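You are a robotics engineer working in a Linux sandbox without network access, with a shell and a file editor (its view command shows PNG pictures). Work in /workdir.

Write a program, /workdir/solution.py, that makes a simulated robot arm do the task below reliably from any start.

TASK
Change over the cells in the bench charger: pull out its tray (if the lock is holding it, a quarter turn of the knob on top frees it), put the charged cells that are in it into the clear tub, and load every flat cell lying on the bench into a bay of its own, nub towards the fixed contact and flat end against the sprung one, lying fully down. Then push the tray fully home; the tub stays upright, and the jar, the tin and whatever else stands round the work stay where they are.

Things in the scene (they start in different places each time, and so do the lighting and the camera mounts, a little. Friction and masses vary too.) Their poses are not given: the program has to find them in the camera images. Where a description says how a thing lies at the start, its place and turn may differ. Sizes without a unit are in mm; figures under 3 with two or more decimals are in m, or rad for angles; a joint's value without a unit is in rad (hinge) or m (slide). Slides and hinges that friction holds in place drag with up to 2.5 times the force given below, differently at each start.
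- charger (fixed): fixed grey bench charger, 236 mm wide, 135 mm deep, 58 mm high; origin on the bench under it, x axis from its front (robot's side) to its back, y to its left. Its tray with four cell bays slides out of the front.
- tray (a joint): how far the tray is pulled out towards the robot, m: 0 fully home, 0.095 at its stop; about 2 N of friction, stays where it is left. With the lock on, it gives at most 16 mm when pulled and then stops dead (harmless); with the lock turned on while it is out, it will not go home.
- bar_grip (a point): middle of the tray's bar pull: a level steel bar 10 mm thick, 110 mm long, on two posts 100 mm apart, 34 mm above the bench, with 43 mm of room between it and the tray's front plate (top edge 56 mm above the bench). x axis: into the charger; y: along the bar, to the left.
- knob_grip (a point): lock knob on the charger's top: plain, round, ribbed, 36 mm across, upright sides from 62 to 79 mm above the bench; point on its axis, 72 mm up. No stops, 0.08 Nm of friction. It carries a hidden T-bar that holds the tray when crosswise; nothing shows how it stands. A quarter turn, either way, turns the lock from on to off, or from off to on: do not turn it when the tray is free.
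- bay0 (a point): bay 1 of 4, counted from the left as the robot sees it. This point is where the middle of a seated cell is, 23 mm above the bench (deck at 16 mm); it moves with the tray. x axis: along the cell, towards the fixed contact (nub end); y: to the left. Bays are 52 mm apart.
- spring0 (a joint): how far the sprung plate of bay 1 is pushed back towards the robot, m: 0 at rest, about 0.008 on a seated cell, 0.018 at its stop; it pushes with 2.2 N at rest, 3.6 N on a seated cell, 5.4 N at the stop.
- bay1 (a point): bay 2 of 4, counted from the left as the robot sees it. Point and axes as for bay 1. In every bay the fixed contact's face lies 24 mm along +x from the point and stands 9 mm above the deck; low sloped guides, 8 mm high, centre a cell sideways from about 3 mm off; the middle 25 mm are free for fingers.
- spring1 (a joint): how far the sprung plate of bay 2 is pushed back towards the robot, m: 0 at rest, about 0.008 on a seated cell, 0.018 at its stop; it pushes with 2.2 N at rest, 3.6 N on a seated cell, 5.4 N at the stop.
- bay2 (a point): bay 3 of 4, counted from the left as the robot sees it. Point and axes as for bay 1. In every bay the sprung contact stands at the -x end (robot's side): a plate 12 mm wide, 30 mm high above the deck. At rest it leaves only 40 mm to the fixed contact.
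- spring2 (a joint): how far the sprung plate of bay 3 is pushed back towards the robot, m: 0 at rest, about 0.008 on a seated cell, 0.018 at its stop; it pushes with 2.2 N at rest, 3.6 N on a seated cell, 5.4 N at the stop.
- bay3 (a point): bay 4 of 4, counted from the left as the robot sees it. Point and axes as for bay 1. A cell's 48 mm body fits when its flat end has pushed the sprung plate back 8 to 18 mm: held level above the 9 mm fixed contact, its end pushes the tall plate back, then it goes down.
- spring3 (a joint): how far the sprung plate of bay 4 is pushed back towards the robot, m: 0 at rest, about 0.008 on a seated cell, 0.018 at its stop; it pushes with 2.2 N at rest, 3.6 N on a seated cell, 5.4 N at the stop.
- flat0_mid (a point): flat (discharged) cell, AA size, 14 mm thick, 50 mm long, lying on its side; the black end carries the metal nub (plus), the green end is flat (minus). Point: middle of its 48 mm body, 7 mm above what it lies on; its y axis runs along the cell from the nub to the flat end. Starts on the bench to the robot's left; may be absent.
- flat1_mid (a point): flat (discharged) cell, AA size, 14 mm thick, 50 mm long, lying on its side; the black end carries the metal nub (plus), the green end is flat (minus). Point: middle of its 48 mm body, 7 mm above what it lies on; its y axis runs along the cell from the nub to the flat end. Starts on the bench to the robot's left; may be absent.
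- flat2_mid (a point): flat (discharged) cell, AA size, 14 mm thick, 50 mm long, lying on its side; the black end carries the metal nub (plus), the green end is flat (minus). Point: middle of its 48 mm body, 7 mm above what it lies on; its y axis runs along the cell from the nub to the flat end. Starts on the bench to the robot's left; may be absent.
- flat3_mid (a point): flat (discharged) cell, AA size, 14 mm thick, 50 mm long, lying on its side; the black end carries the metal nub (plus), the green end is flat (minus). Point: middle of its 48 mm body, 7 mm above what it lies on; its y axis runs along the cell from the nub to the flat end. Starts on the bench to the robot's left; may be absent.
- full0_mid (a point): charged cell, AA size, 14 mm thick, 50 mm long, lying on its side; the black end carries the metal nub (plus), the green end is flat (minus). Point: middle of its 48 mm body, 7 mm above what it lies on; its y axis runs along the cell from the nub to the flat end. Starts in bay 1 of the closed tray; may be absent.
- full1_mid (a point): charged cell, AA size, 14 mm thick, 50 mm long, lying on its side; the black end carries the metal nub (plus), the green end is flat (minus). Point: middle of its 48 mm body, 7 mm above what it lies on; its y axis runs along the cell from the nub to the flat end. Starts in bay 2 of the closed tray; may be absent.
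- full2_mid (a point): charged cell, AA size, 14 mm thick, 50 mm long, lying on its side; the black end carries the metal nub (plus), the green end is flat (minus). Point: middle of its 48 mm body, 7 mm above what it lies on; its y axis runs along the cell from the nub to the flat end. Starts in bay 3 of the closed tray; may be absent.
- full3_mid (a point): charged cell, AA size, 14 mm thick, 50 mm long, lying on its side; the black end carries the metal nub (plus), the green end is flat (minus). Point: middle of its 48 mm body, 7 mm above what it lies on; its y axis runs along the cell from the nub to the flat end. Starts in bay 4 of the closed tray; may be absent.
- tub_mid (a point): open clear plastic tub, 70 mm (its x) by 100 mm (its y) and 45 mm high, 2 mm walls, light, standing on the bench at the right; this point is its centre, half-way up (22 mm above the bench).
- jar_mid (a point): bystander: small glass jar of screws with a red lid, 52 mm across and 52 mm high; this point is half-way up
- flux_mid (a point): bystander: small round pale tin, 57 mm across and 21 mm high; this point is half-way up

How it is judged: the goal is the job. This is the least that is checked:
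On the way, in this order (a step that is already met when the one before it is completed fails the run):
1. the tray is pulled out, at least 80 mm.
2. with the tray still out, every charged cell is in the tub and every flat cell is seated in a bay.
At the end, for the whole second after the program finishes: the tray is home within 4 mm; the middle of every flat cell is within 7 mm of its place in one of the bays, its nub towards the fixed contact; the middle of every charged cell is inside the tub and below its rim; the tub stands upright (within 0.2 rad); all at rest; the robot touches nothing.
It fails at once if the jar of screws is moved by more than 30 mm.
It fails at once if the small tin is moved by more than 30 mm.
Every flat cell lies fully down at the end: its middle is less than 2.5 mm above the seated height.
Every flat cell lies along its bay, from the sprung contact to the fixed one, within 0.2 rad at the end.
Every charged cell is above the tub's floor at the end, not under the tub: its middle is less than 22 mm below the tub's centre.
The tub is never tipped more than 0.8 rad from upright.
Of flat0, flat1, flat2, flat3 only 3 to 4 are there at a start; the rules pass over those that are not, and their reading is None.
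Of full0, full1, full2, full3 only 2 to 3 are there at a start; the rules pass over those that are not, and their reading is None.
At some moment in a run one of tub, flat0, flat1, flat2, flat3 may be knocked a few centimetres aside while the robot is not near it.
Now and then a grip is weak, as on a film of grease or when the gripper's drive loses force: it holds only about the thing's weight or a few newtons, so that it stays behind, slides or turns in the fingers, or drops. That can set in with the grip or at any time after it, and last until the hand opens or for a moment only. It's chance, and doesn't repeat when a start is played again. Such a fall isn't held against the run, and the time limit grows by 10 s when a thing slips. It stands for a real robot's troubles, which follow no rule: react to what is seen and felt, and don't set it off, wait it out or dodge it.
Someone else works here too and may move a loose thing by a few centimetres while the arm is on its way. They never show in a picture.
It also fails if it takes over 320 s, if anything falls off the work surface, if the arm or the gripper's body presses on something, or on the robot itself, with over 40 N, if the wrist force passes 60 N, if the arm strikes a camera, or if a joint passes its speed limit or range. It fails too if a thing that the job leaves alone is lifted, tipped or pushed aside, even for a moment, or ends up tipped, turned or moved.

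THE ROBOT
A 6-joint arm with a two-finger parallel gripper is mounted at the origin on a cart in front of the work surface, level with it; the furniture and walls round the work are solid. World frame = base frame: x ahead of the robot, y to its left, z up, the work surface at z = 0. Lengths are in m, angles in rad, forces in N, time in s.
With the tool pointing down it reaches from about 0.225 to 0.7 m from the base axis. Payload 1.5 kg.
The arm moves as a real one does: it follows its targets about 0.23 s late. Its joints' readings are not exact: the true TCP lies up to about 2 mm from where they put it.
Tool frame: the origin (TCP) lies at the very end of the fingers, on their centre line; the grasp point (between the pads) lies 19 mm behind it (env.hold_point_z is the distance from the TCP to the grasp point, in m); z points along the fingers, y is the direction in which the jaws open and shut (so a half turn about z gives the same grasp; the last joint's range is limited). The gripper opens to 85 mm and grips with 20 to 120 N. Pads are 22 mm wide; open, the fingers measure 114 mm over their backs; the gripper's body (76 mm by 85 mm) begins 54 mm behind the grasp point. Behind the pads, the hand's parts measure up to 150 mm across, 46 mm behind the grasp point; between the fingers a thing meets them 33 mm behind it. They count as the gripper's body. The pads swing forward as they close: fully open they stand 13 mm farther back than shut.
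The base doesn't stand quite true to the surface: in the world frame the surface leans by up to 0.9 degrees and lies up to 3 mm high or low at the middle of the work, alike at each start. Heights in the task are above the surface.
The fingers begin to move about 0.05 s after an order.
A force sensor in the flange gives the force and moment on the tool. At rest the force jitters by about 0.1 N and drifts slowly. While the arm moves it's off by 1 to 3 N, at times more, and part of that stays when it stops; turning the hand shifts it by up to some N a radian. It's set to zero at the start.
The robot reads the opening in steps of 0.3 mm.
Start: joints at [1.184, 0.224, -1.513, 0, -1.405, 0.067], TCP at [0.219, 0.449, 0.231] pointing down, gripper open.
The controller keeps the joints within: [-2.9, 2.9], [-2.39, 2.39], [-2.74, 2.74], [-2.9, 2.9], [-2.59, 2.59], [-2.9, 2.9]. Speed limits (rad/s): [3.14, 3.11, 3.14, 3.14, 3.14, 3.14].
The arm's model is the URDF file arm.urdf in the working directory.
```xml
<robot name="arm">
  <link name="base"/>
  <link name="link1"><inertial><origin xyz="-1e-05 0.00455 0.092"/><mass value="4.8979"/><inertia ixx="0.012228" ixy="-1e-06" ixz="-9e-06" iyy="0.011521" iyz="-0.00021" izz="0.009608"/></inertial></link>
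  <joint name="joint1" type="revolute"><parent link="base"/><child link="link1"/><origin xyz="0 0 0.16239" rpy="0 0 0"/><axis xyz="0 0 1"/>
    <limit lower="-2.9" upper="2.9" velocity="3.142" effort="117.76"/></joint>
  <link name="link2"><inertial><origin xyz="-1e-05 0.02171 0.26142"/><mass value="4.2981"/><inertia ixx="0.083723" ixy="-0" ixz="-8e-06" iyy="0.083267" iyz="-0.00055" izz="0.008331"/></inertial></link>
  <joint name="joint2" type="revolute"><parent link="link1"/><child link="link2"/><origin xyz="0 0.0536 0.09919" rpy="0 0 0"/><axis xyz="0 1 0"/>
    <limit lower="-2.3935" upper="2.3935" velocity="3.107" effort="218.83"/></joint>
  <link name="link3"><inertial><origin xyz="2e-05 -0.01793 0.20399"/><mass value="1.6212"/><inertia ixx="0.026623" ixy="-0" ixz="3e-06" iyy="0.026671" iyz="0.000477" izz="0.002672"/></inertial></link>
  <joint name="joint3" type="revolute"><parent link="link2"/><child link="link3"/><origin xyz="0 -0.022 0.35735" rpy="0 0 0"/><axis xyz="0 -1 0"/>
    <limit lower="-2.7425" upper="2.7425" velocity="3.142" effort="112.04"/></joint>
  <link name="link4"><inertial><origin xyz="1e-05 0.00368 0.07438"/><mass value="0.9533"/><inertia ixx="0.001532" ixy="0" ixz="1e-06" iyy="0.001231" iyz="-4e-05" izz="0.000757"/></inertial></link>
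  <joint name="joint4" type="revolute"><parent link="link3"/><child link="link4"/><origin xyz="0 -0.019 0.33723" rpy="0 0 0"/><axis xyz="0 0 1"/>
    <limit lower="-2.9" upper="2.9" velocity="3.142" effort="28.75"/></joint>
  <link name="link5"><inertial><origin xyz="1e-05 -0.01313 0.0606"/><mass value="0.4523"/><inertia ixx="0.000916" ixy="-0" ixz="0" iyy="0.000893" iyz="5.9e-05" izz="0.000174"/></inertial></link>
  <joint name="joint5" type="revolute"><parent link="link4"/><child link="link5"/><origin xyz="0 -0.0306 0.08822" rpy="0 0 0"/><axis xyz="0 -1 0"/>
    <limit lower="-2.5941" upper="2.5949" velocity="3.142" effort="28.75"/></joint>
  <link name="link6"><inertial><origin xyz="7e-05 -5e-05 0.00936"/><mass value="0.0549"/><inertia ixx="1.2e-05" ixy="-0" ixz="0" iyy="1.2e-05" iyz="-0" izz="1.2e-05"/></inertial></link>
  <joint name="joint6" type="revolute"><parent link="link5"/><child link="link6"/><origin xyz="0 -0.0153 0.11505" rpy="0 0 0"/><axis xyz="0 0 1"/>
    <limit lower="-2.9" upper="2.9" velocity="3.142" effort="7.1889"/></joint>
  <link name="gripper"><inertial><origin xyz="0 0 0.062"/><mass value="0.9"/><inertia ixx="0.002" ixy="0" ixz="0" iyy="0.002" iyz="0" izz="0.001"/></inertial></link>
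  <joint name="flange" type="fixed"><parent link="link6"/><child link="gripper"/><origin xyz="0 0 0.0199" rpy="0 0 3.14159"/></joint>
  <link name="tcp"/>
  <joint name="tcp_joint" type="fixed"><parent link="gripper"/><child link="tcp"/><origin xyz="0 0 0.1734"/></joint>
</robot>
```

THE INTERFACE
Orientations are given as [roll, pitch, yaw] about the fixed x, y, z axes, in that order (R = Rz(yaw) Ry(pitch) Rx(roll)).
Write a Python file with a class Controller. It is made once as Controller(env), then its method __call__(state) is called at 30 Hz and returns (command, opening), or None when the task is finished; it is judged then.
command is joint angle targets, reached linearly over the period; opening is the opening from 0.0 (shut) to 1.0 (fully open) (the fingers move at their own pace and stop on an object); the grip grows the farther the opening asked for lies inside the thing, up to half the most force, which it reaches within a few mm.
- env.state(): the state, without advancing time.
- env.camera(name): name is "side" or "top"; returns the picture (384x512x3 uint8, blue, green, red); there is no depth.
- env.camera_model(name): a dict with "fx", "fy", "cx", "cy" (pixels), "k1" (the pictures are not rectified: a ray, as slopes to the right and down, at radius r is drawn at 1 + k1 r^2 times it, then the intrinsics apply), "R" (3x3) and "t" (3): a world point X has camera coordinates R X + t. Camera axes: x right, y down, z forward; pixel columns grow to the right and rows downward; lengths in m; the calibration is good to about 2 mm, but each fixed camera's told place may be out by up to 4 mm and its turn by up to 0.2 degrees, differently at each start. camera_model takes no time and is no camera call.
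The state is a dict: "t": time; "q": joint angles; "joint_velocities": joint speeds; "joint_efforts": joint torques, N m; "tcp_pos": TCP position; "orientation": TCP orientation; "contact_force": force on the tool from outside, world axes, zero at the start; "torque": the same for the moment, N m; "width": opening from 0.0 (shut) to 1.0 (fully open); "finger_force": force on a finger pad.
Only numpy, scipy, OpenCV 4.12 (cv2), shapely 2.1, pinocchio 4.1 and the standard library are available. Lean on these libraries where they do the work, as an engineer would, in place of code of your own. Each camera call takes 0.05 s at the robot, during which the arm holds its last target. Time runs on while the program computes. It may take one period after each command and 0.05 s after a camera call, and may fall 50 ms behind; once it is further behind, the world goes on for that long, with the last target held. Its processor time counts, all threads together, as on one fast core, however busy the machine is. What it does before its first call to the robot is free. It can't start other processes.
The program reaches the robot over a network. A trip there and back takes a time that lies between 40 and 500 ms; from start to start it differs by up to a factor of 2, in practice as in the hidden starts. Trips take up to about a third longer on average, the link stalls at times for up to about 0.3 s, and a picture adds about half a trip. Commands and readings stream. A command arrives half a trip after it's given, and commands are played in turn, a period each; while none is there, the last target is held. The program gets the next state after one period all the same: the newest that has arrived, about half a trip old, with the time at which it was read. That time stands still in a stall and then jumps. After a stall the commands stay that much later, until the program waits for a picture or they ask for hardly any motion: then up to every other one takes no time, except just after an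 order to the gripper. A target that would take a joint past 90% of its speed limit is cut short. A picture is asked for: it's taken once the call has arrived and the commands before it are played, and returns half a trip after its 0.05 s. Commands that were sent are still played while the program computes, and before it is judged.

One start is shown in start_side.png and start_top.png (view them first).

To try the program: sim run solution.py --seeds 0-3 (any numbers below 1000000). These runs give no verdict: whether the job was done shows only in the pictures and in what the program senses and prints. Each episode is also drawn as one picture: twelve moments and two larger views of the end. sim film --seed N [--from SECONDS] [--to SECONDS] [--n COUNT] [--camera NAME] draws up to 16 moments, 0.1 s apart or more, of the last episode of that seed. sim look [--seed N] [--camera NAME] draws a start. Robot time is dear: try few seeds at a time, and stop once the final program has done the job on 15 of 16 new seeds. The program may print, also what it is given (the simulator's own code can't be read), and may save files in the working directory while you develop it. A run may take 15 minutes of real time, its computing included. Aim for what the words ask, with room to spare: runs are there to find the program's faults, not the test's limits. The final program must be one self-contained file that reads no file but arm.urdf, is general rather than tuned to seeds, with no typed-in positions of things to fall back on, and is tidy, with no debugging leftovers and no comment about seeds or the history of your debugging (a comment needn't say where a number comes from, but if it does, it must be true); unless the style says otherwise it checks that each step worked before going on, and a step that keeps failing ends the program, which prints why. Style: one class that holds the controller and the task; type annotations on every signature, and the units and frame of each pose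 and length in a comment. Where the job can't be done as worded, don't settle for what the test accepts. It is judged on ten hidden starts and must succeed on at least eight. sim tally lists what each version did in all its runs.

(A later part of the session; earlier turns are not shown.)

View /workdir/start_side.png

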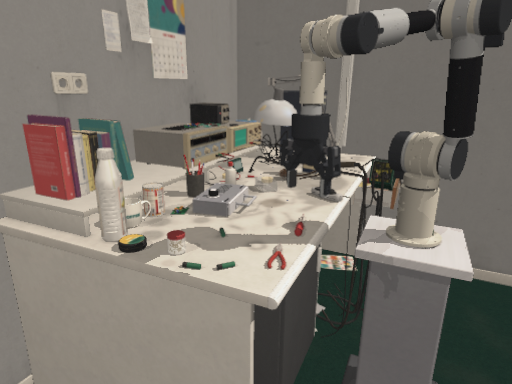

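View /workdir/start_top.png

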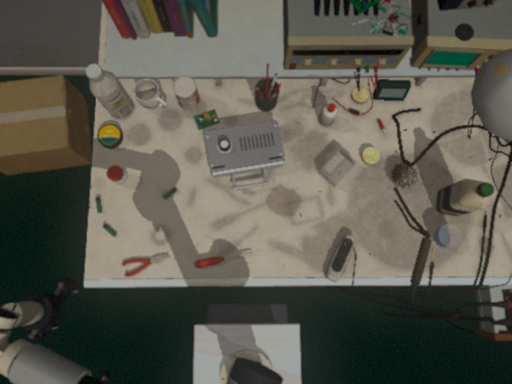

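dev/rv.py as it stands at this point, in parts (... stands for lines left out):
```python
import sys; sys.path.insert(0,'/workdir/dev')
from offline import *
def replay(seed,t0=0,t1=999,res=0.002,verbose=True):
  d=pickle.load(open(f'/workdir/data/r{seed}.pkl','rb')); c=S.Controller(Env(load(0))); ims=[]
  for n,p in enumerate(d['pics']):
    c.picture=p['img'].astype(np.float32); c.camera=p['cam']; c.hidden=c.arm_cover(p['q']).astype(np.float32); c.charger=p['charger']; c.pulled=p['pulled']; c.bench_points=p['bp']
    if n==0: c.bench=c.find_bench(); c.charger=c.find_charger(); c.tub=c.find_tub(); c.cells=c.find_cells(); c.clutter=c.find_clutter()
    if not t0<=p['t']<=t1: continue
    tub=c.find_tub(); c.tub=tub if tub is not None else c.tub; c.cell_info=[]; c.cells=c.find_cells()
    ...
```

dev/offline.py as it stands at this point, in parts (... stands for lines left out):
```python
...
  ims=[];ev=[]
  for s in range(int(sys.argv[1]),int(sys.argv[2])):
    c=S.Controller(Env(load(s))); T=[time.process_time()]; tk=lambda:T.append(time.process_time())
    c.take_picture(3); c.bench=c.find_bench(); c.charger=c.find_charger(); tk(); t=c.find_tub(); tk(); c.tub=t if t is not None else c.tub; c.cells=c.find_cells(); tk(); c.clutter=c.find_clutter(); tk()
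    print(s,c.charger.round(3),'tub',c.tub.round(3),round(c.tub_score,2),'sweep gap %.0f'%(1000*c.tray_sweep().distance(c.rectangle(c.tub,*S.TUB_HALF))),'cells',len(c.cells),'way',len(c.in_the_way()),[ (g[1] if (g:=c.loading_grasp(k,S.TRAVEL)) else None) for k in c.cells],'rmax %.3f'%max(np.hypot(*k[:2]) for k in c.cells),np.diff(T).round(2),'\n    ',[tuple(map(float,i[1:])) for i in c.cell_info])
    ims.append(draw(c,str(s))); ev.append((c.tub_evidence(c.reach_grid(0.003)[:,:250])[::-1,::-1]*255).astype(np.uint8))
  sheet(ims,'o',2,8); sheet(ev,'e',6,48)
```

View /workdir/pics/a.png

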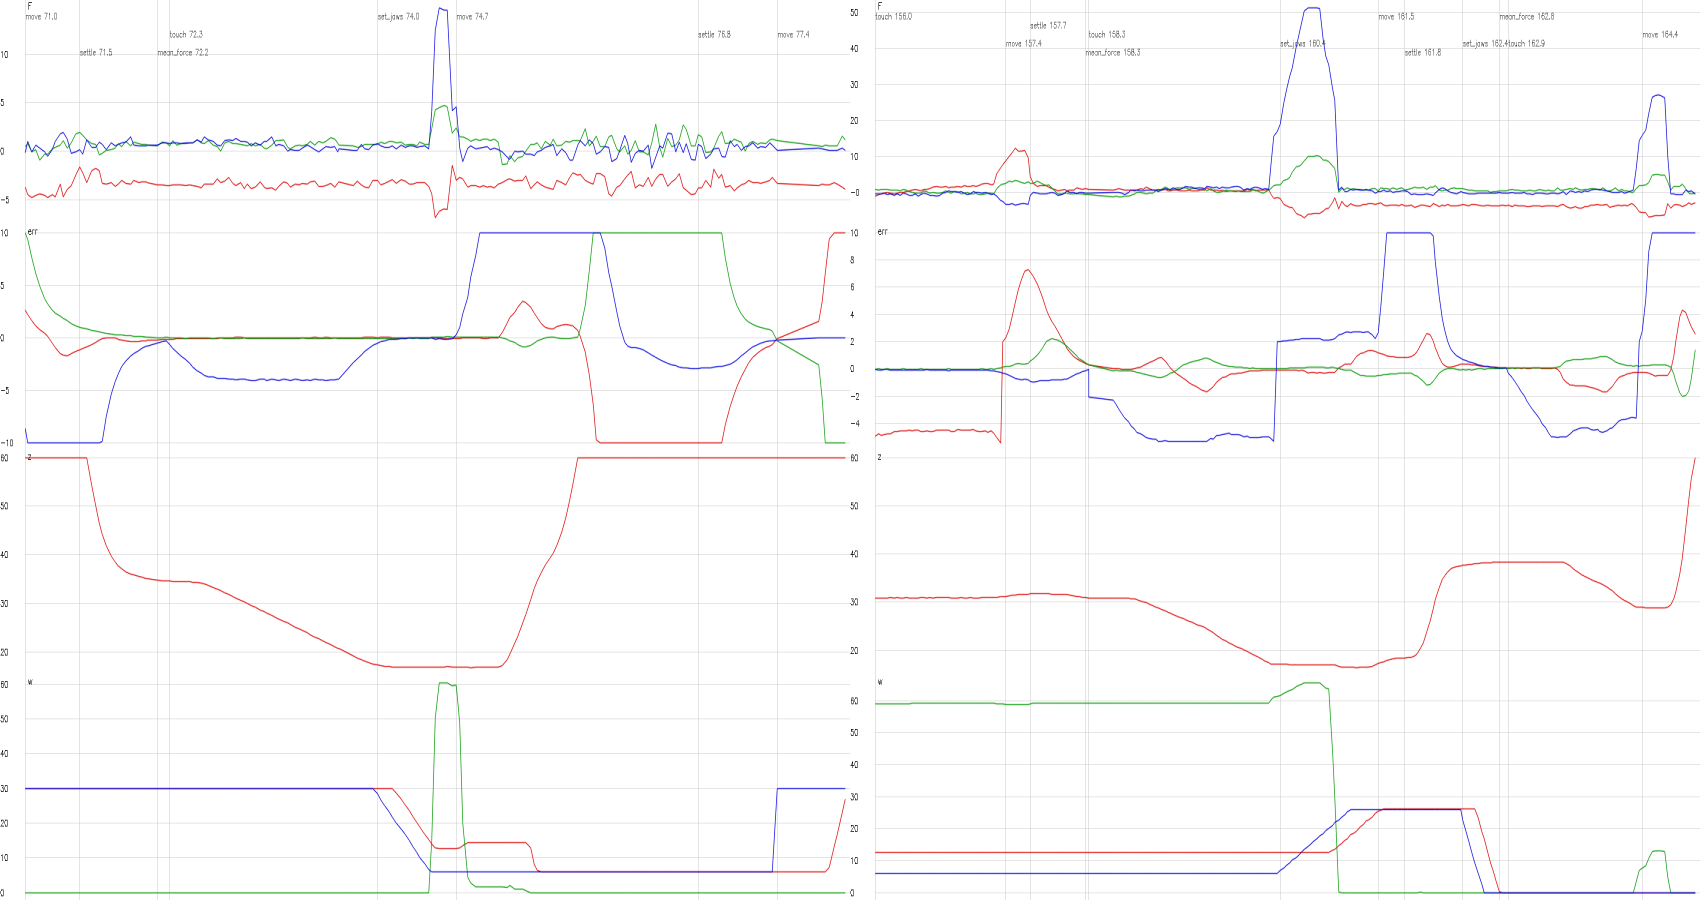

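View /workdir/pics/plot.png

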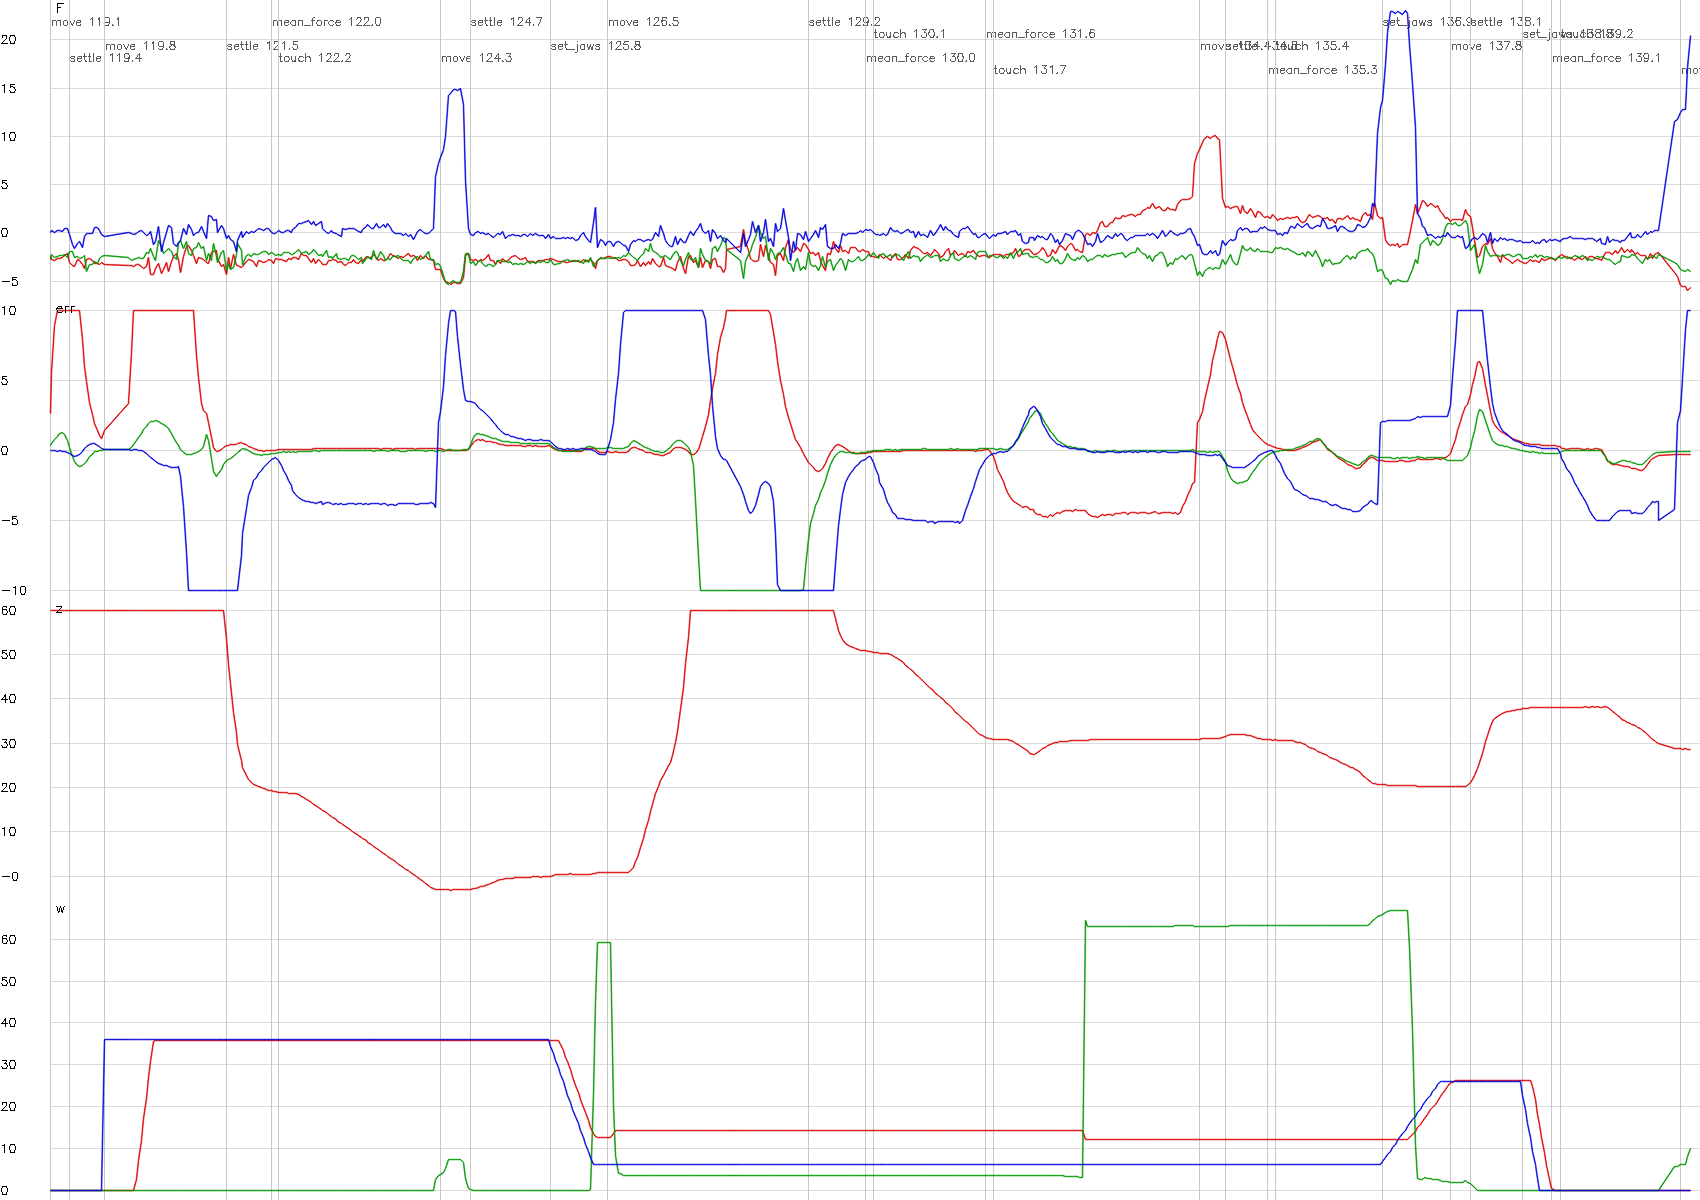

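```bash
cd /workdir; cat > dev/ed.py <<'E'
s=open('/workdir/solution.py').read()
def rep(a,b):
    global s
    assert s.count(a)>=1,a
    s=s.replace(a,b)
def between(a,b,new):
    global s
    i=s.index(a); j=s.index(b,i); s=s[:i]+new+s[j:]
def save(): open('/workdir/solution.py','w').write(s)
E
python3 - <<'E'
import sys; sys.path.insert(0,'/workdir/dev')
from ed import *
rep("TIME_LIMIT = 320.0  # s\n","")
rep('''Obstacle = tuple[Shape, float]  # outline (m, world) and height of its top above the bench (m)
''','''Obstacle = tuple[Shape, float]  # outline (m, world) and height of its top above the bench (m)
Grasp = tuple[Array, float, float, float]  # hand pose, lean (rad), opening before (m), thickness held (m)
''')
rep('''is that of its x axis, tool down.
''','''is that of its x axis, tool down.
The hand's "lean" tips its upper end towards its x axis.
''')
rep("REACH = (0.24, 0.755)  # m from the base axis","REACH = (0.24, 0.75)  # m from the base axis, tool down\nFAR_REACH = 0.81  # m from the base axis, with the hand tipped towards the base")
rep("MAX_TRIES = 4\n","FIRM = 15.0  # N on a pad; less is a weak grip\nMAX_TRIES = 5\n")
rep("CELL_HALF, CELL_RADIUS = 0.024, 0.007\n","CELL_HALF, CELL_RADIUS = 0.024, 0.007\nCELL_WIDTH = 2 * CELL_RADIUS\n")
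rep("= 2 * CELL_RADIUS) -> ","= CELL_WIDTH) -> ")
rep("self.support(other) + 2 * CELL_RADIUS","self.support(other) + CELL_WIDTH")
rep("DECK + 2 * CELL_RADIUS","DECK + CELL_WIDTH")
rep("set_jaws(2 * CELL_RADIUS + 0.012","set_jaws(CELL_WIDTH + 0.012")
rep("        self.opening = STROKE  #","        self.lean = 0.0  # rad, hand target\n        self.opening = STROKE  #")
between("    def hand_room","    # ------------------------------------------------------------------ vision",'''    def hand_room(self, grasp: Grasp, tip_z: float, obstacles: list[Obstacle]) -> float:
        """Least room (m, negative if it overlaps) round the open hand with its tips tip_z (m) above the bench."""
        pose, lean, opening, _ = grasp
        layers = [(0.0, PAD_HALF, opening / 2 + 0.013),  # m, hand frame: height above the tips, half x, half y
                  (0.036, 0.015, opening / 2 + 0.024),
                  (0.044, 0.020, opening / 2 + 0.033),
                  (0.065, 0.038, 0.072)]
        slack = 0.010  # m, depth of overlap that can still be told apart
        room = 1.0
        for height, half_x, half_y in layers:
            middle = np.r_[self.to_world(pose, height * lean, 0.0), pose[2]]
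            core = self.rectangle(middle, half_x - slack, half_y - slack)
            room = min([room, *(core.distance(shape) - slack for shape, top in obstacles if top > tip_z + height)])
        return room

''')
rep('''        mask &= ~shapely.contains_xy(known, xy[..., 0], xy[..., 1])
''','''        mask &= shapely.contains_xy(self.bench.buffer(-0.004) - known, xy[..., 0], xy[..., 1])
''')
rep('x, y = self.grid(0.31, 0.70, step)\n        return np.dstack([x + 0.50, y])','x, y = self.grid(0.33, 0.70, step)\n        return np.dstack([x + 0.52, y])')
between("    def find_cells","    def fit_sleeves",'''    def find_cells(self, reach: float = FAR_REACH) -> list[Array]:
        """Poses of the cells within reach (m) and outside the tub, by their green sleeves and black ends."""
        step = 0.002
        xy = self.reach_grid(step)
        z = self.bench_z(self.charger) + CELL_RADIUS
        green = self.greenness(self.rectify(self.picture, xy, z))
        inside = self.rectangle(self.tub, *TUB_HALF).buffer(0.003)
        self.green_in_tub = float(np.sum(green[self.mask_of(inside, xy)] > SLEEVE_GREEN)) * step**2
        green[self.mask_of(inside, xy)] = 0
        green[~self.mask_of(self.bench, xy)] -= 0.12  # the floor is a dull green
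        count, labels, stats, _ = cv2.connectedComponentsWithStats((green > SLEEVE_GREEN).astype(np.uint8))
        sleeve_area = SLEEVE_AREA / step**2
        cells = []
        for label in range(1, count):
            column, row, columns, rows, area = stats[label]
            if not 0.35 < area / sleeve_area < 3.5:
                continue
            window = np.s_[max(row - 2, 0):row + rows + 2, max(column - 2, 0):column + columns + 2]
            patch = labels[window] == label
            middle = shapely.Point(xy[window][patch].mean(axis=0))
            if np.hypot(middle.x, middle.y) > reach or self.bench.distance(middle) > 0.01:
                continue
            if any(shape.contains(middle) for shape, top in self.clutter if top == CLUTTER_TOP):
                continue
            near = cv2.dilate(patch.astype(np.uint8), np.ones((5, 5), np.uint8)) > 0
            level = np.clip(green[window][near] / np.percentile(green[window][patch], 75), 0, 1)
            sleeves = self.fit_sleeves(xy[window][near], level, max(1, round(1.15 * level.sum() / sleeve_area)))
            self.cell_info.append((0, round(float(area / sleeve_area), 2), round(float(level.sum() / sleeve_area), 2), round(float(green[window][patch].max()), 2)))
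            cells += [self.cell_from_sleeve(sleeve, z) for sleeve in sleeves]
        return cells

''')
rep("SLEEVE_GREEN = ","SLEEVE_AREA = 2 * GREEN_HALF * CELL_WIDTH  # m^2, from above\nSLEEVE_GREEN = ")
rep('''    def arm_cover(''','''    @staticmethod
    def mask_of(shape: Shape, xy: Array) -> Array:
        """Which points of a regular world grid (m) lie inside the outer edge of a world outline."""
        mask = np.zeros(xy.shape[:2], np.uint8)
        corners = (shapely.get_coordinates(shape.exterior) - xy[0, 0]) / (xy[1, 1] - xy[0, 0])
        return cv2.fillPoly(mask, [np.round(corners[:, ::-1]).astype(np.int32)], 1) > 0

    def arm_cover(''')
between("        x, y = self.grid(0.003, 0.003, 0.0015)","        for height in (CHARGER_TOP",'''        x, y = self.grid(0.003, 0.003, 0.0015)
        ends = []  # brightness just past each end of the sleeve; the dark floor tells nothing
        for side in (1, -1):
            spots = self.to_world(sleeve, x + side * (GREEN_HALF + 0.006), y)
            on_bench = self.bench.contains(shapely.Point(spots.mean(axis=(0, 1))))
            ends.append(self.rectify(self.picture, spots, z).mean() if on_bench else 0.6 * self.bench_grey)
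''')
rep('''    def find_bench(self) -> Shape:
        """World outline of the bench within reach: the hull of the largest bright patch."""''','''    def find_bench(self) -> tuple[Shape, float]:
        """World outline and grey level of the bench within reach: the hull of the largest bright patch."""''')
rep('''        largest = 1 + np.argmax(stats[1:, cv2.CC_STAT_AREA])
        return shapely.Polygon(cv2.convexHull(xy[labels == largest].astype(np.float32))[:, 0])''','''        bench = labels == 1 + np.argmax(stats[1:, cv2.CC_STAT_AREA])
        return shapely.Polygon(cv2.convexHull(xy[bench].astype(np.float32))[:, 0]), float(np.median(grey[bench]))''')
rep("        self.clutter: list[Obstacle] = []","        self.bench_grey = 0.0\n        self.green_in_tub = 0.0  # m^2 of sleeve last seen in the tub\n        self.clutter: list[Obstacle] = []")
between("    def in_tub","    # ------------------------------------------------------------------ motion","")
between("    def solve","    def settle",'''    def tilt(self, pos: Array, yaw: float, lean: float) -> Array:
        """How the hand's upper end is tipped (rad, as a level world vector): by lean, and as far reach needs."""
        radius = np.hypot(pos[0], pos[1])
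        return lean * self.heading(yaw) - max(0.0, radius - REACH[1]) / 0.31 * np.r_[pos[:2] / radius, 0.0]

    def solve(self, pos: Array, yaw: float, lean: float = 0.0) -> Array | None:
        """Joint angles (rad) near the present ones for the fingertips at a world point, yaw and lean."""
        turn = pin.exp3(np.cross(UP, self.tilt(pos, yaw, lean))) @ pin.rpy.rpyToMatrix(np.pi, 0.0, yaw)
        lowest, highest = self.model.lowerPositionLimit + 0.03, self.model.upperPositionLimit - 0.03
        q = self.q.copy()
        for _ in range(40):
            pin.framesForwardKinematics(self.model, self.data, q)
            tcp = self.data.oMf[self.tcp_frame]
            error = np.r_[pos - tcp.translation, pin.log3(turn @ tcp.rotation.T)]
            if abs(error).max() < 1e-6:
                return q if np.all((lowest < q) & (q < highest)) else None
            jacobian = pin.computeFrameJacobian(self.model, self.data, q, self.tcp_frame, pin.LOCAL_WORLD_ALIGNED)
            change = np.linalg.solve(jacobian, error)
            q += change * min(1.0, 0.4 / abs(change).max())
        return None

    def aim(self, pos: Array, yaw: float, lean: float) -> None:
        """Make a world point, yaw and lean the target."""
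        q = self.solve(pos, yaw, lean)
        if q is None:
            raise RuntimeError(f"the arm cannot reach {np.round(pos, 3)}")
        self.q, self.pos, self.yaw, self.lean = q, np.array(pos), yaw, lean

    def move(self, goal: Array, yaw: float | None = None, lean: float | None = None, speed: float = 0.4) -> Steps:
        """Move smoothly on a straight line to a world point, yaw and lean, at up to speed (m/s)."""
        start = np.r_[self.pos, self.yaw, self.lean]
        change = np.r_[goal, self.yaw if yaw is None else yaw, self.lean if lean is None else lean] - start
        length, turn = np.linalg.norm(change[:3]), max(abs(change[3]), 2 * abs(change[4]))
        duration = max(1.5 * length / speed, np.sqrt(4 * length), turn, np.sqrt(turn), PERIOD)
        phase = 0.0
        while phase < 1:
            before, advance = self.q, PERIOD / duration
            while True:  # slower wherever a joint would pass 2 rad/s
                ahead = min(1.0, phase + advance)
                target = start + ahead**2 * (3 - 2 * ahead) * change
                self.aim(target[:3], target[3], target[4])
                if abs(self.q - before).max() < 2.0 * PERIOD or advance < 1e-4:
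                    break
                advance *= 0.7
            phase = ahead
            yield

    def rise(self) -> Steps:
        if self.pos[2] < CARRY_Z - 0.001:
            yield from self.move(np.r_[self.pos[:2], CARRY_Z])

    def travel(self, point: Array, yaw: float, lean: float = 0.0) -> Steps:
        """Go up and across to over a world point, ending at yaw and lean; slower with a cell in the jaws."""
        yield from self.rise()
        laden = self.state["finger_force"] > 0.3
        yield from self.move(np.r_[point[:2], CARRY_Z], yaw, lean, speed=0.28 if laden else 0.45)

''')
between("    def touch(","    @property",'''    def touch(self, direction: Array, distance: float, force: float = 4.0,
              clear: tuple[float, float] = (0.0, 0.0)) -> Steps:
        """Feel along a world direction for up to distance (m) until something pushes back with force (N).

        Returns the world point of the fingertips at the contact, or None. The arm follows late and the
        link may stall, so the force at a contact grows with the target's lead over the arm. That lead
        is kept short, and is longer only over the stretch clear (m), where nothing is expected.
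        """
        yield from self.settle()
        zero = yield from self.mean_force()
        start = self.pos
        stiffness = 2200 / (start[0]**2 + start[1]**2) if direction[2] else 4500.0  # N/m
        sent = 0.0
        for _ in range(int((distance / CREEP + 3) / PERIOD)):
            gone = float((self.state["tcp_pos"] - start) @ direction)
            felt = zero - self.state["contact_force"]
            if felt @ direction > force or np.linalg.norm(felt) > force + 20:
                contact = np.array(self.state["tcp_pos"])
                self.aim(start + (gone - 0.003) * direction, self.yaw, self.lean)
                yield
                return contact
            if gone > distance - 0.0007:
                return None
            lead = (45.0 if clear[0] <= sent < clear[1] else 24.0) / stiffness
            speed = min(lead / 0.35, 0.03) if sent < gone + lead else CREEP
            sent = min(sent + speed * PERIOD, distance)
            self.aim(start + sent * direction, self.yaw, self.lean)
            yield
        return None

    def must_touch(self, what: str, direction: Array, distance: float, force: float = 4.0,
                   clear: tuple[float, float] = (0.0, 0.0)) -> Steps:
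        """As touch, for a fixed thing that has to be there."""
        contact = yield from self.touch(direction, distance, force, clear)
        if contact is None:
            raise RuntimeError(f"did not feel {what} where it should be")
        return contact

    def lower(self, z: float) -> Steps:
        """Go down to z (m, world) where nothing is expected. Returns the world point of a contact, or None."""
        return (yield from self.touch(-UP, self.pos[2] - z, clear=(0.0, np.inf)))

''')
rep("STICTION = ","CREEP = 0.003  # m/s, least speed of a target while feeling for a contact\nSTICTION = ")
rep('self.state["finger_force"] > 15 else','self.state["finger_force"] > FIRM else')
rep('''        return abs(self.width - thickness) < 0.0035
''','''        return -0.0045 < self.width - thickness < 0.0025  # the pads give under a firm grip

    def holds_firmly(self, thickness: float) -> bool:
        """Whether the jaws squeeze something of this thickness (m) with their full force."""
        return self.holds(thickness) and self.state["finger_force"] > FIRM
''')
rep('if self.holds(KNOB_WIDTH) and self.state["finger_force"] > 15:','if self.holds_firmly(KNOB_WIDTH):')
rep('if (yield from self.touch(-UP, BAR_TOP + 0.008 - GAP_Z, speed=0.018)) is not None','if (yield from self.lower(self.on_charger(x, 0, GAP_Z)[2])) is not None')
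rep('if (yield from self.touch(-UP, BAR_TOP + 0.010 - GAP_Z, speed=0.018)) is not None','if (yield from self.lower(self.on_charger(GAP_X, 0, GAP_Z)[2])) is not None')
rep('if (yield from self.touch(-UP, 0.022, speed=0.018)) is not None','if (yield from self.lower(knob[2])) is not None')
rep('"the bar", -UP, 0.025)','"the bar", -UP, 0.025, clear=(0.0, 0.006))')
between("        span = (TRAVEL","        finger_at_home",'''        way = 0.0105 + (TRAVEL - self.pulled if outwards else self.pulled)  # m, with the fingers' play in the gap
        clear = (0.028 if outwards else 0.0, way - 0.003)  # the lock stops a pull early
        stop = yield from self.must_touch("the tray's stop", direction, way + 0.015, 11.0, clear)
''')
between("    def open_tray","    def close_tray",'''    def open_tray(self) -> Steps:
        """From the gap, pull the tray to its stop, turning the knob only when the lock holds it."""
        for angle in (np.pi / 2, np.pi / 2, np.pi / 4, np.pi / 2, None):  # the later ones follow a slipped turn
            count = len(self.cells)
            self.take_picture()
            self.update_cells()
            if len(self.cells) != count or self.in_the_way():
                yield from self.clear_the_way()
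                yield from self.enter_gap()
            yield from self.slide_tray(outwards=True)
            self.say(f"tray stops {1000 * self.pulled:.1f} mm out")
            if self.pulled > TRAVEL - 0.005:
                return
            if self.pulled > 0.03:
                raise RuntimeError("something other than the lock stops the tray")
            yield from self.slide_tray(outwards=False)
            if angle is not None:
                yield from self.turn_knob(angle)
                yield from self.enter_gap()
        raise RuntimeError("the lock does not let go of the tray")

''')
between("    def loading_grasp","    def look_again",'''    def loading_grasp(self, cell: Array, pulled: float) -> Grasp | None:
        """The grasp that takes a cell (pose) ready for a bay, if there is one with the tray out by pulled (m)."""
        pose = np.r_[self.to_world(cell, GRIP_OFFSET, 0.0), self.hand_yaw(cell, cell[2])]
        if self.support(cell) > 0 or np.hypot(*pose[:2]) > REACH[1] or abs(self.wrist_turn(cell, cell[2])) > WRIST_RANGE:
            return None
        obstacles = self.obstacles(cell, pulled)
        grasps = [(pose, 0.0, opening, CELL_WIDTH) for opening in (0.036, 0.030, 0.025)]
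        return next((grasp for grasp in grasps if self.hand_room(grasp, TIP_GAP, obstacles) >= CLEARANCE), None)

    def any_grasp(self, cell: Array, failures: int) -> Grasp:
        """A grasp that gets a cell (pose) out of where it lies; failures move on to the next best one."""
        bay = self.bay_of(cell)
        if bay is not None and failures < 4:
            return self.bay_pose(bay), 0.0, 0.030, CELL_WIDTH
        along, across = (self.hand_yaw(cell, cell[2] + turn, np.pi) for turn in (0.0, np.pi / 2))
        by_sides = [(np.r_[self.to_world(cell, shift, 0.0), along], 0.0, opening, CELL_WIDTH)
                    for shift, opening in [(0, 0.032), (0, 0.024), (0.008, 0.026), (-0.008, 0.026),
                                           (0.018, 0.024), (-0.018, 0.024)]]
        by_ends = [(np.r_[self.to_world(np.r_[cell[:2], across], 0.008 * side, 0.0), across], 0.26 * side,
                    2 * CELL_HALF + 0.014, 2 * CELL_HALF + 0.001) for side in (0, 1, -1)]  # leaning off a wall
        grasps = by_sides + by_ends
        obstacles = self.obstacles(cell, self.pulled)
        rooms = np.array([self.hand_room(grasp, self.support(cell) + TIP_GAP, obstacles) for grasp in grasps])
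        best_first = np.argsort(-np.minimum(rooms, CLEARANCE), kind="stable")
        usable = [grasps[i] for i in best_first if rooms[i] >= min(0.0, rooms.max() - 0.002)]
        return usable[failures % len(usable)]

    def pick(self, cell: Array, grasp: Grasp) -> Steps:
        """Grip a cell (pose) and lift it a little. Returns whether it came along."""
        pose, lean, opening, thickness = grasp
        support = self.support(cell)
        self.cells = [other for other in self.cells if other is not cell]
        yield from self.rise()
        self.opening = opening
        yield from self.travel(pose, pose[2], lean)
        yield from self.set_jaws(opening)
        surface = self.above(pose, support)
        swing = (opening / 2 - 0.0056)**2 / 0.115 - 0.0003  # m, the pads' advance as they shut
        dip = PAD_HALF * np.linalg.norm(self.tilt(surface, pose[2], lean))  # m, of a tipped pad's corner
        height_known = any(np.linalg.norm(point[:2] - pose[:2]) < 0.15 for point in self.bench_points)
        yield from self.move(surface + (0.020 + dip) * UP)
        if height_known and not dip:
            contact = yield from self.lower(surface[2] + TIP_GAP)
        else:
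            contact = yield from self.touch(-UP, 0.035, clear=(0.0, 0.016))
        if contact is not None:
            felt = contact + (swing - dip) * UP
            if felt[2] - surface[2] > 0.010:
                self.say(f"the fingers landed on something {1000 * (felt[2] - surface[2]):.0f} mm high")
                return False
            if not height_known and not dip:
                self.bench_points.append(felt - support * UP)
            grip = felt + max(TIP_GAP, dip + 0.0008) * UP
            yield from self.move(grip + STICTION * UP)
            yield from self.move(grip)
            yield from self.settle()
        yield from self.set_jaws(thickness - 0.008, speed=0.05)
        if not self.holds(thickness):
            self.say(f"the jaws stopped at {1000 * self.width:.1f} mm, not on a cell")
            yield from self.set_jaws(opening)
            return False
        yield from self.move(self.pos + 0.025 * UP, speed=0.07)
        yield from self.settle()
        return self.still_holds(thickness)

    def still_holds(self, thickness: float = CELL_WIDTH) -> bool:
        """Whether a cell is still in the jaws, gripped across thickness (m); says so if not."""
        if not self.holds(thickness):
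            self.say("the cell slipped out of the fingers")
        return self.holds(thickness)

    def free_spot(self, near: Array) -> Array:
        """World [x, y] (m) of clear bench on the left, as close to a world point as will do."""
        taken = [shape for shape, _ in self.obstacles(None, TRAVEL)] + [self.tray_sweep(), self.bench.exterior]
        spots = self.reach_grid(0.015).reshape(-1, 2)
        radius = np.linalg.norm(spots, axis=1)
        spots = spots[(radius > REACH[0] + 0.15) & (radius < REACH[1] - 0.08) & (spots[:, 1] > 0)
                      & shapely.contains_xy(self.bench, *spots.T)]
        room = shapely.distance(shapely.points(spots), shapely.GeometryCollection(taken))
        return spots[np.argmax(np.minimum(room, 0.075) - 0.05 * np.linalg.norm(spots - near[:2], axis=1))]

    def let_go(self, thickness: float = CELL_WIDTH) -> Steps:
        """Lower the held cell onto the bench below the hand and release it from thickness (m)."""
        bench = self.bench_z(self.pos)
        contact = yield from self.touch(-UP, self.pos[2] - bench + 0.005, clear=(0.0, self.pos[2] - bench - 0.006))
        yield from self.set_jaws(thickness + 0.012, speed=0.04)
        if contact is not None and contact[2] > bench + 0.018:  # it hung down and may stand on end: tip it over
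            yield from self.move(self.pos + 0.025 * self.heading(self.yaw + np.pi / 2), speed=0.05)

    def set_down(self, thickness: float = CELL_WIDTH) -> Steps:
        """Lay the held cell on clear bench, across the arm's heading so that either end is easy to turn to."""
        spot = self.free_spot(self.pos)
        across = np.pi / 2 if thickness == CELL_WIDTH else 0.0
        heading = float(np.arctan2(spot[1], spot[0]))
        yield from self.travel(spot, heading + across * np.sign(self.yaw - heading))
        if self.still_holds(thickness):
            yield from self.move(self.above(spot, 0.035))
            yield from self.let_go(thickness)

    def shift_cell(self, cell: Array, failures: int) -> Steps:
        """Move a cell (pose) that lies awkwardly to clear bench."""
        self.say("moving a cell to clear bench")
        grasp = self.any_grasp(cell, failures)
        if (yield from self.pick(cell, grasp)):
            yield from self.set_down(grasp[3])

''')
rep("turn = 0.0 if thickness < CELL_HALF else","turn = 0.0 if thickness == CELL_WIDTH else")
rep("contact = yield from self.touch(-UP, 0.023, force=3.0, speed=0.015)","contact = yield from self.lower(self.above(self.tub, TUB_TOP - 0.011)[2])")
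rep('''        if not self.still_holds():
            return False
        yield from self.move(self.above(start, SPRING_TOP + 0.006))
        if (yield from self.touch(-UP, SPRING_TOP + 0.006 - level, force=3.0, speed=0.016)) is not None:''','''        if not self.still_holds():
            return False
        yield from self.move(self.above(start, SPRING_TOP + 0.002))
        if (yield from self.lower(self.above(start, level)[2])) is not None:''')
rep("0.033, force=9.0, speed=0.013)","0.033, force=9.0)")
rep("force=8.0, speed=0.010)","force=6.0, clear=(0.0, 0.005))")
rep("force=6.0, speed=0.010)","force=6.0, clear=(0.0, 0.006))")
between("    def check_progress","    def in_the_way",'''    @staticmethod
    def check_progress(failures: int, what: str) -> None:
        if failures > MAX_TRIES:
            raise RuntimeError(f"{what} keeps failing")

''')
between("    def clear_the_way","    def seated_in",'''    def clear_the_way(self) -> Steps:
        yield from self.survey()
        failures = 0
        while blocking := self.in_the_way():
            self.check_progress(failures, "clearing the tray's way")
            cell = yield from self.look_again(min(blocking, key=lambda other: other[1]))
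            if cell is not None:
                yield from self.shift_cell(cell, failures)
            yield from self.survey()
            failures = failures + 1 if len(self.in_the_way()) >= len(blocking) else 0

    def charged_cells(self, flats: list[Array]) -> list[Array]:
        """Poses of the cells that are not flat ones. They look alike, so flats (poses) are followed by place."""
        on_bench = [cell for cell in self.cells if self.support(cell) == 0]
        gaps = np.array([[np.linalg.norm(flat[:2] - cell[:2]) for cell in on_bench] for flat in flats])
        for flat, cell in zip(*linear_sum_assignment(gaps.reshape(len(flats), len(on_bench)))):
            if gaps[flat, cell] < 0.2:
                flats[flat] = on_bench[cell]
        return [cell for cell in self.cells if not any(cell is flat for flat in flats)]

    def unload(self) -> Steps:
        """Put the charged cells into the tub, ending with a survey that shows none outside it."""
        flats = list(self.cells)
        yield from self.survey()
        charged = self.charged_cells(flats)
        count, failures = len(charged), 0
        while charged:
            self.say(f"{len(charged)} of {count} charged cells to go")
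            self.check_progress(failures, "putting a charged cell into the tub")
            for cell in sorted(charged, key=lambda other: (self.bay_of(other) is not None, other[1])):
                grasp = self.any_grasp(cell, failures)
                if not ((yield from self.pick(cell, grasp)) and (yield from self.drop_in_tub(grasp[3]))):
                    break
            yield from self.survey()
            before, charged = len(charged), self.charged_cells(flats)
            failures = failures + 1 if len(charged) >= before else 0
        self.say(f"{count} charged cells taken out, {self.green_in_tub / SLEEVE_AREA:.1f} sleeves show in the tub")
        if count and self.green_in_tub < 0.5 * SLEEVE_AREA:
            raise RuntimeError("the charged cells are not in the tub")

''')
rep('''        return (yield from self.pick(cell, *grasp)) and (yield from self.insert(bay))
''','''        if not (yield from self.pick(cell, grasp)):
            return False
        if not self.holds_firmly(CELL_WIDTH):
            self.say("the grip has gone weak: putting the cell back")
            yield from self.let_go()
            return False
        return (yield from self.insert(bay))
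''')
between("        self.bench = self.find_bench()","    def run(",'''        self.bench, self.bench_grey = self.find_bench()
        self.charger = self.find_charger()
        tub = self.find_tub()
        if tub is None:
            raise RuntimeError("the tub is not in the picture")
        self.tub = tub
        yield from self.feel_charger()
        self.update_tub()  # still the first picture, but the camera is now corrected
        self.cells = self.find_cells(REACH[1])
        self.clutter = self.find_clutter()
        count = len(self.cells)
        self.say(f"{count} flat cells on the bench")
        yield from self.open_tray()
        yield from self.unload()
        yield from self.load(count)
        yield from self.close_tray()

''')
save()
for f in ('offline','rv'):
    s=open(f'/workdir/dev/{f}.py').read().replace("c.bench=c.find_bench()","c.bench,c.bench_grey=c.find_bench()").replace("c.cells=c.find_cells(); tk()","c.cells=c.find_cells(0.75); tk()").replace("c.cells=c.find_cells(); c.clutter","c.cells=c.find_cells(0.75); c.clutter").replace("g[1] if","g[2] if").replace("    print(s,c.charger","    c.cell_info=[]; assert len(c.find_cells())==len(c.cells),s\n    print(s,c.charger")
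    open(f'/workdir/dev/{f}.py','w').write(s)
E
export OMP_NUM_THREADS=1 OPENBLAS_NUM_THREADS=1; python3 dev/offline.py 0 16;  python3 dev/rv.py 3 20 109
```

```text
0 [ 0.674  0.02  -0.177] tub [ 0.529 -0.267  1.134] 0.88 sweep gap 137 cells 4 way 0 [0.036, 0.036, 0.036, 0.036] rmax 0.686 [1.01 0.39 0.19 0.1 ] 
     [(0.98, 0.77, 0.36), (0.94, 0.73, 0.36), (0.93, 0.74, 0.34), (0.93, 0.73, 0.33)]
1 [0.572 0.03  0.51 ] tub [ 0.517 -0.264  1.484] 0.86 sweep gap 59 cells 3 way 0 [0.036, 0.036, 0.036] rmax 0.697 [0.7  0.3  0.12 0.09] 
     [(0.86, 0.68, 0.34), (0.9, 0.71, 0.34), (0.99, 0.72, 0.36)]
2 [ 0.62  -0.049 -0.571] tub [ 0.64  -0.312  1.92 ] 0.79 sweep gap 135 cells 3 way 0 [0.036, 0.036, 0.036] rmax 0.722 [0.8  0.37 0.13 0.08] 
     [(0.98, 0.76, 0.37), (0.91, 0.73, 0.33), (0.89, 0.72, 0.32)]
3 [ 0.672 -0.02   0.459] tub [ 0.496 -0.372  0.96 ] 0.87 sweep gap 135 cells 3 way 0 [None, 0.036, 0.036] rmax 0.688 [0.77 0.42 0.15 0.1 ] 
     [(0.9, 0.71, 0.34), (0.93, 0.7, 0.35), (0.94, 0.72, 0.36)]
4 [ 0.638 -0.026 -0.321] tub [ 0.436 -0.468  2.967] 0.82 sweep gap 328 cells 4 way 0 [0.036, 0.036, 0.036, 0.036] rmax 0.703 [0.71 0.28 0.13 0.09] 
     [(0.94, 0.74, 0.35), (0.98, 0.76, 0.37), (0.96, 0.74, 0.37), (0.93, 0.73, 0.36)]
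5 [ 0.643 -0.117 -0.351] tub [ 0.385 -0.462  2.531] 0.86 sweep gap 252 cells 3 way 0 [0.036, 0.036, 0.036] rmax 0.693 [0.75 0.38 0.13 0.09] 
     [(1.0, 0.79, 0.36), (1.02, 0.78, 0.34), (0.98, 0.77, 0.33)]
6 [ 0.668 -0.117 -0.105] tub [ 0.478 -0.237  0.524] 0.86 sweep gap 0 cells 4 way 0 [0.036, 0.036, 0.036, 0.036] rmax 0.640 [0.75 0.37 0.14 0.1 ] 
     [(0.94, 0.76, 0.29), (0.9, 0.73, 0.29), (0.89, 0.72, 0.28), (0.87, 0.73, 0.28)]
7 [ 0.579 -0.048  0.093] tub [ 0.451 -0.24   2.618] 0.91 sweep gap 8 cells 3 way 0 [0.036, 0.036, 0.036] rmax 0.714 [0.85 0.38 0.13 0.1 ] 
     [(0.93, 0.69, 0.37), (0.89, 0.69, 0.37), (0.95, 0.73, 0.33)]
8 [ 0.686 -0.033 -0.27 ] tub [ 0.58  -0.339  1.658] 0.75 sweep gap 150 cells 4 way 0 [0.036, 0.036, 0.03, 0.036] rmax 0.691 [0.84 0.39 0.15 0.1 ] 
     [(1.08, 0.8, 0.37), (1.04, 0.79, 0.34), (1.06, 0.8, 0.37), (1.0, 0.79, 0.33)]
9 [0.635 0.017 0.484] tub [ 0.514 -0.357  2.356] 0.91 sweep gap 138 cells 4 way 0 [0.036, 0.036, 0.036, 0.036] rmax 0.724 [0.81 0.33 0.14 0.08] 
     [(0.94, 0.72, 0.38), (0.9, 0.72, 0.35), (0.94, 0.73, 0.38), (1.05, 0.83, 0.36)]
10 [ 0.626 -0.026 -0.451] tub [ 0.52  -0.357  1.484] 0.87 sweep gap 182 cells 3 way 0 [0.036, 0.036, 0.036] rmax 0.686 [0.71 0.34 0.12 0.09] 
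     [(0.81, 0.68, 0.25), (0.87, 0.72, 0.26), (0.98, 0.8, 0.27)]
11 [ 0.617 -0.082 -0.033] tub [ 0.445 -0.225  1.134] 0.86 sweep gap 0 cells 3 way 0 [0.036, 0.036, 0.036] rmax 0.666 [0.78 0.31 0.08 0.08] 
     [(0.88, 0.68, 0.37), (0.98, 0.75, 0.36), (0.87, 0.69, 0.35)]
12 [ 0.652 -0.075 -0.6  ] tub [ 0.604 -0.384  2.618] 0.86 sweep gap 159 cells 3 way 0 [0.036, 0.036, 0.036] rmax 0.665 [0.79 0.37 0.09 0.1 ] 
     [(0.91, 0.7, 0.37), (0.88, 0.68, 0.34), (0.97, 0.71, 0.38)]
13 [ 0.682 -0.042 -0.085] tub [ 0.628 -0.309  2.007] 0.88 sweep gap 95 cells 3 way 0 [0.036, 0.036, 0.036] rmax 0.663 [0.81 0.37 0.09 0.1 ] 
     [(0.95, 0.78, 0.28), (0.9, 0.76, 0.26), (0.91, 0.75, 0.26)]
14 [0.583 0.085 0.511] tub [ 0.598 -0.273  0.436] 0.83 sweep gap 170 cells 4 way 0 [0.036, 0.036, 0.036, 0.036] rmax 0.692 [0.72 0.25 0.08 0.07] 
     [(0.91, 0.73, 0.33), (0.93, 0.7, 0.35), (0.93, 0.7, 0.37), (0.92, 0.69, 0.39)]
15 [ 0.656  0.042 -0.175] tub [ 0.412 -0.423  2.531] 0.88 sweep gap 334 cells 4 way 2 [0.036, None, None, 0.036] rmax 0.635 [0.69 0.35 0.11 0.09] 
     [(0.87, 0.71, 0.27), (0.84, 0.71, 0.26), (0.86, 0.72, 0.27), (0.9, 0.73, 0.26)]
24.1 [ 0.493 -0.369  0.96 ] 0.89 [(1.06, 0.82, 0.35), (1.06, 0.81, 0.37), (0.91, 0.72, 0.35), (0.92, 0.72, 0.34), (0.95, 0.73, 0.36)] [[0.5542, 0.1705, 5.3451], [0.5567, 0.4044, 5.5436], [0.5964, 0.316, 0.2333]] [[0.6, 0.3], [0.9, 0.3]]
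33.8 [ 0.493 -0.369  0.96 ] 0.88 [(1.04, 0.81, 0.35), (0.93, 0.7, 0.35), (0.92, 0.71, 0.35), (0.94, 0.71, 0.37)] [[0.5542, 0.1706, 5.3424], [0.5567, 0.4043, 5.5407], [0.5964, 0.316, 0.2344]] [[0.6, 0.3]]
49.7 [ 0.493 -0.369  0.96 ] 0.85 [(0.88, 0.69, 0.34), (0.91, 0.71, 0.36), (0.94, 0.72, 0.37)] [[0.538, 0.4764, 5.5188], [0.5543, 0.1705, 5.3469], [0.5965, 0.316, 0.2363]] []
56.7 [ 0.493 -0.369  0.96 ] 0.81 [(0.87, 0.69, 0.34), (0.92, 0.72, 0.36), (0.94, 0.72, 0.35)] [[0.5382, 0.4763, 5.5217], [0.5542, 0.1706, 5.3442], [0.5964, 0.316, 0.2341]] []
60.0 [ 0.493 -0.369  0.96 ] 0.82 [(0.91, 0.71, 0.36)] [[0.5542, 0.1705, 5.3422]] []
84.2 [ 0.493 -0.369  0.96 ] 0.82 [(0.67, 0.66, 0.24), (0.93, 0.71, 0.36), (1.05, 0.83, 0.36)] [[0.5409, 0.4749, 5.6346], [0.5964, 0.3159, 0.2364]] [[0.8, 0.1]]
108.6 [ 0.493 -0.369  0.96 ] 0.82 [(0.89, 0.69, 0.34), (1.02, 0.79, 0.37), (1.04, 0.82, 0.35)] [[0.5381, 0.4763, 5.5225]] [[1.1, 0.4], [0.7, 0.0]]
108.9 [ 0.493 -0.369  0.96 ] 0.81 [(0.89, 0.68, 0.35), (1.02, 0.79, 0.37), (1.06, 0.81, 0.36)] [[0.538, 0.4763, 5.5206]] [[1.0, 0.3], [0.7, -0.0]]
```

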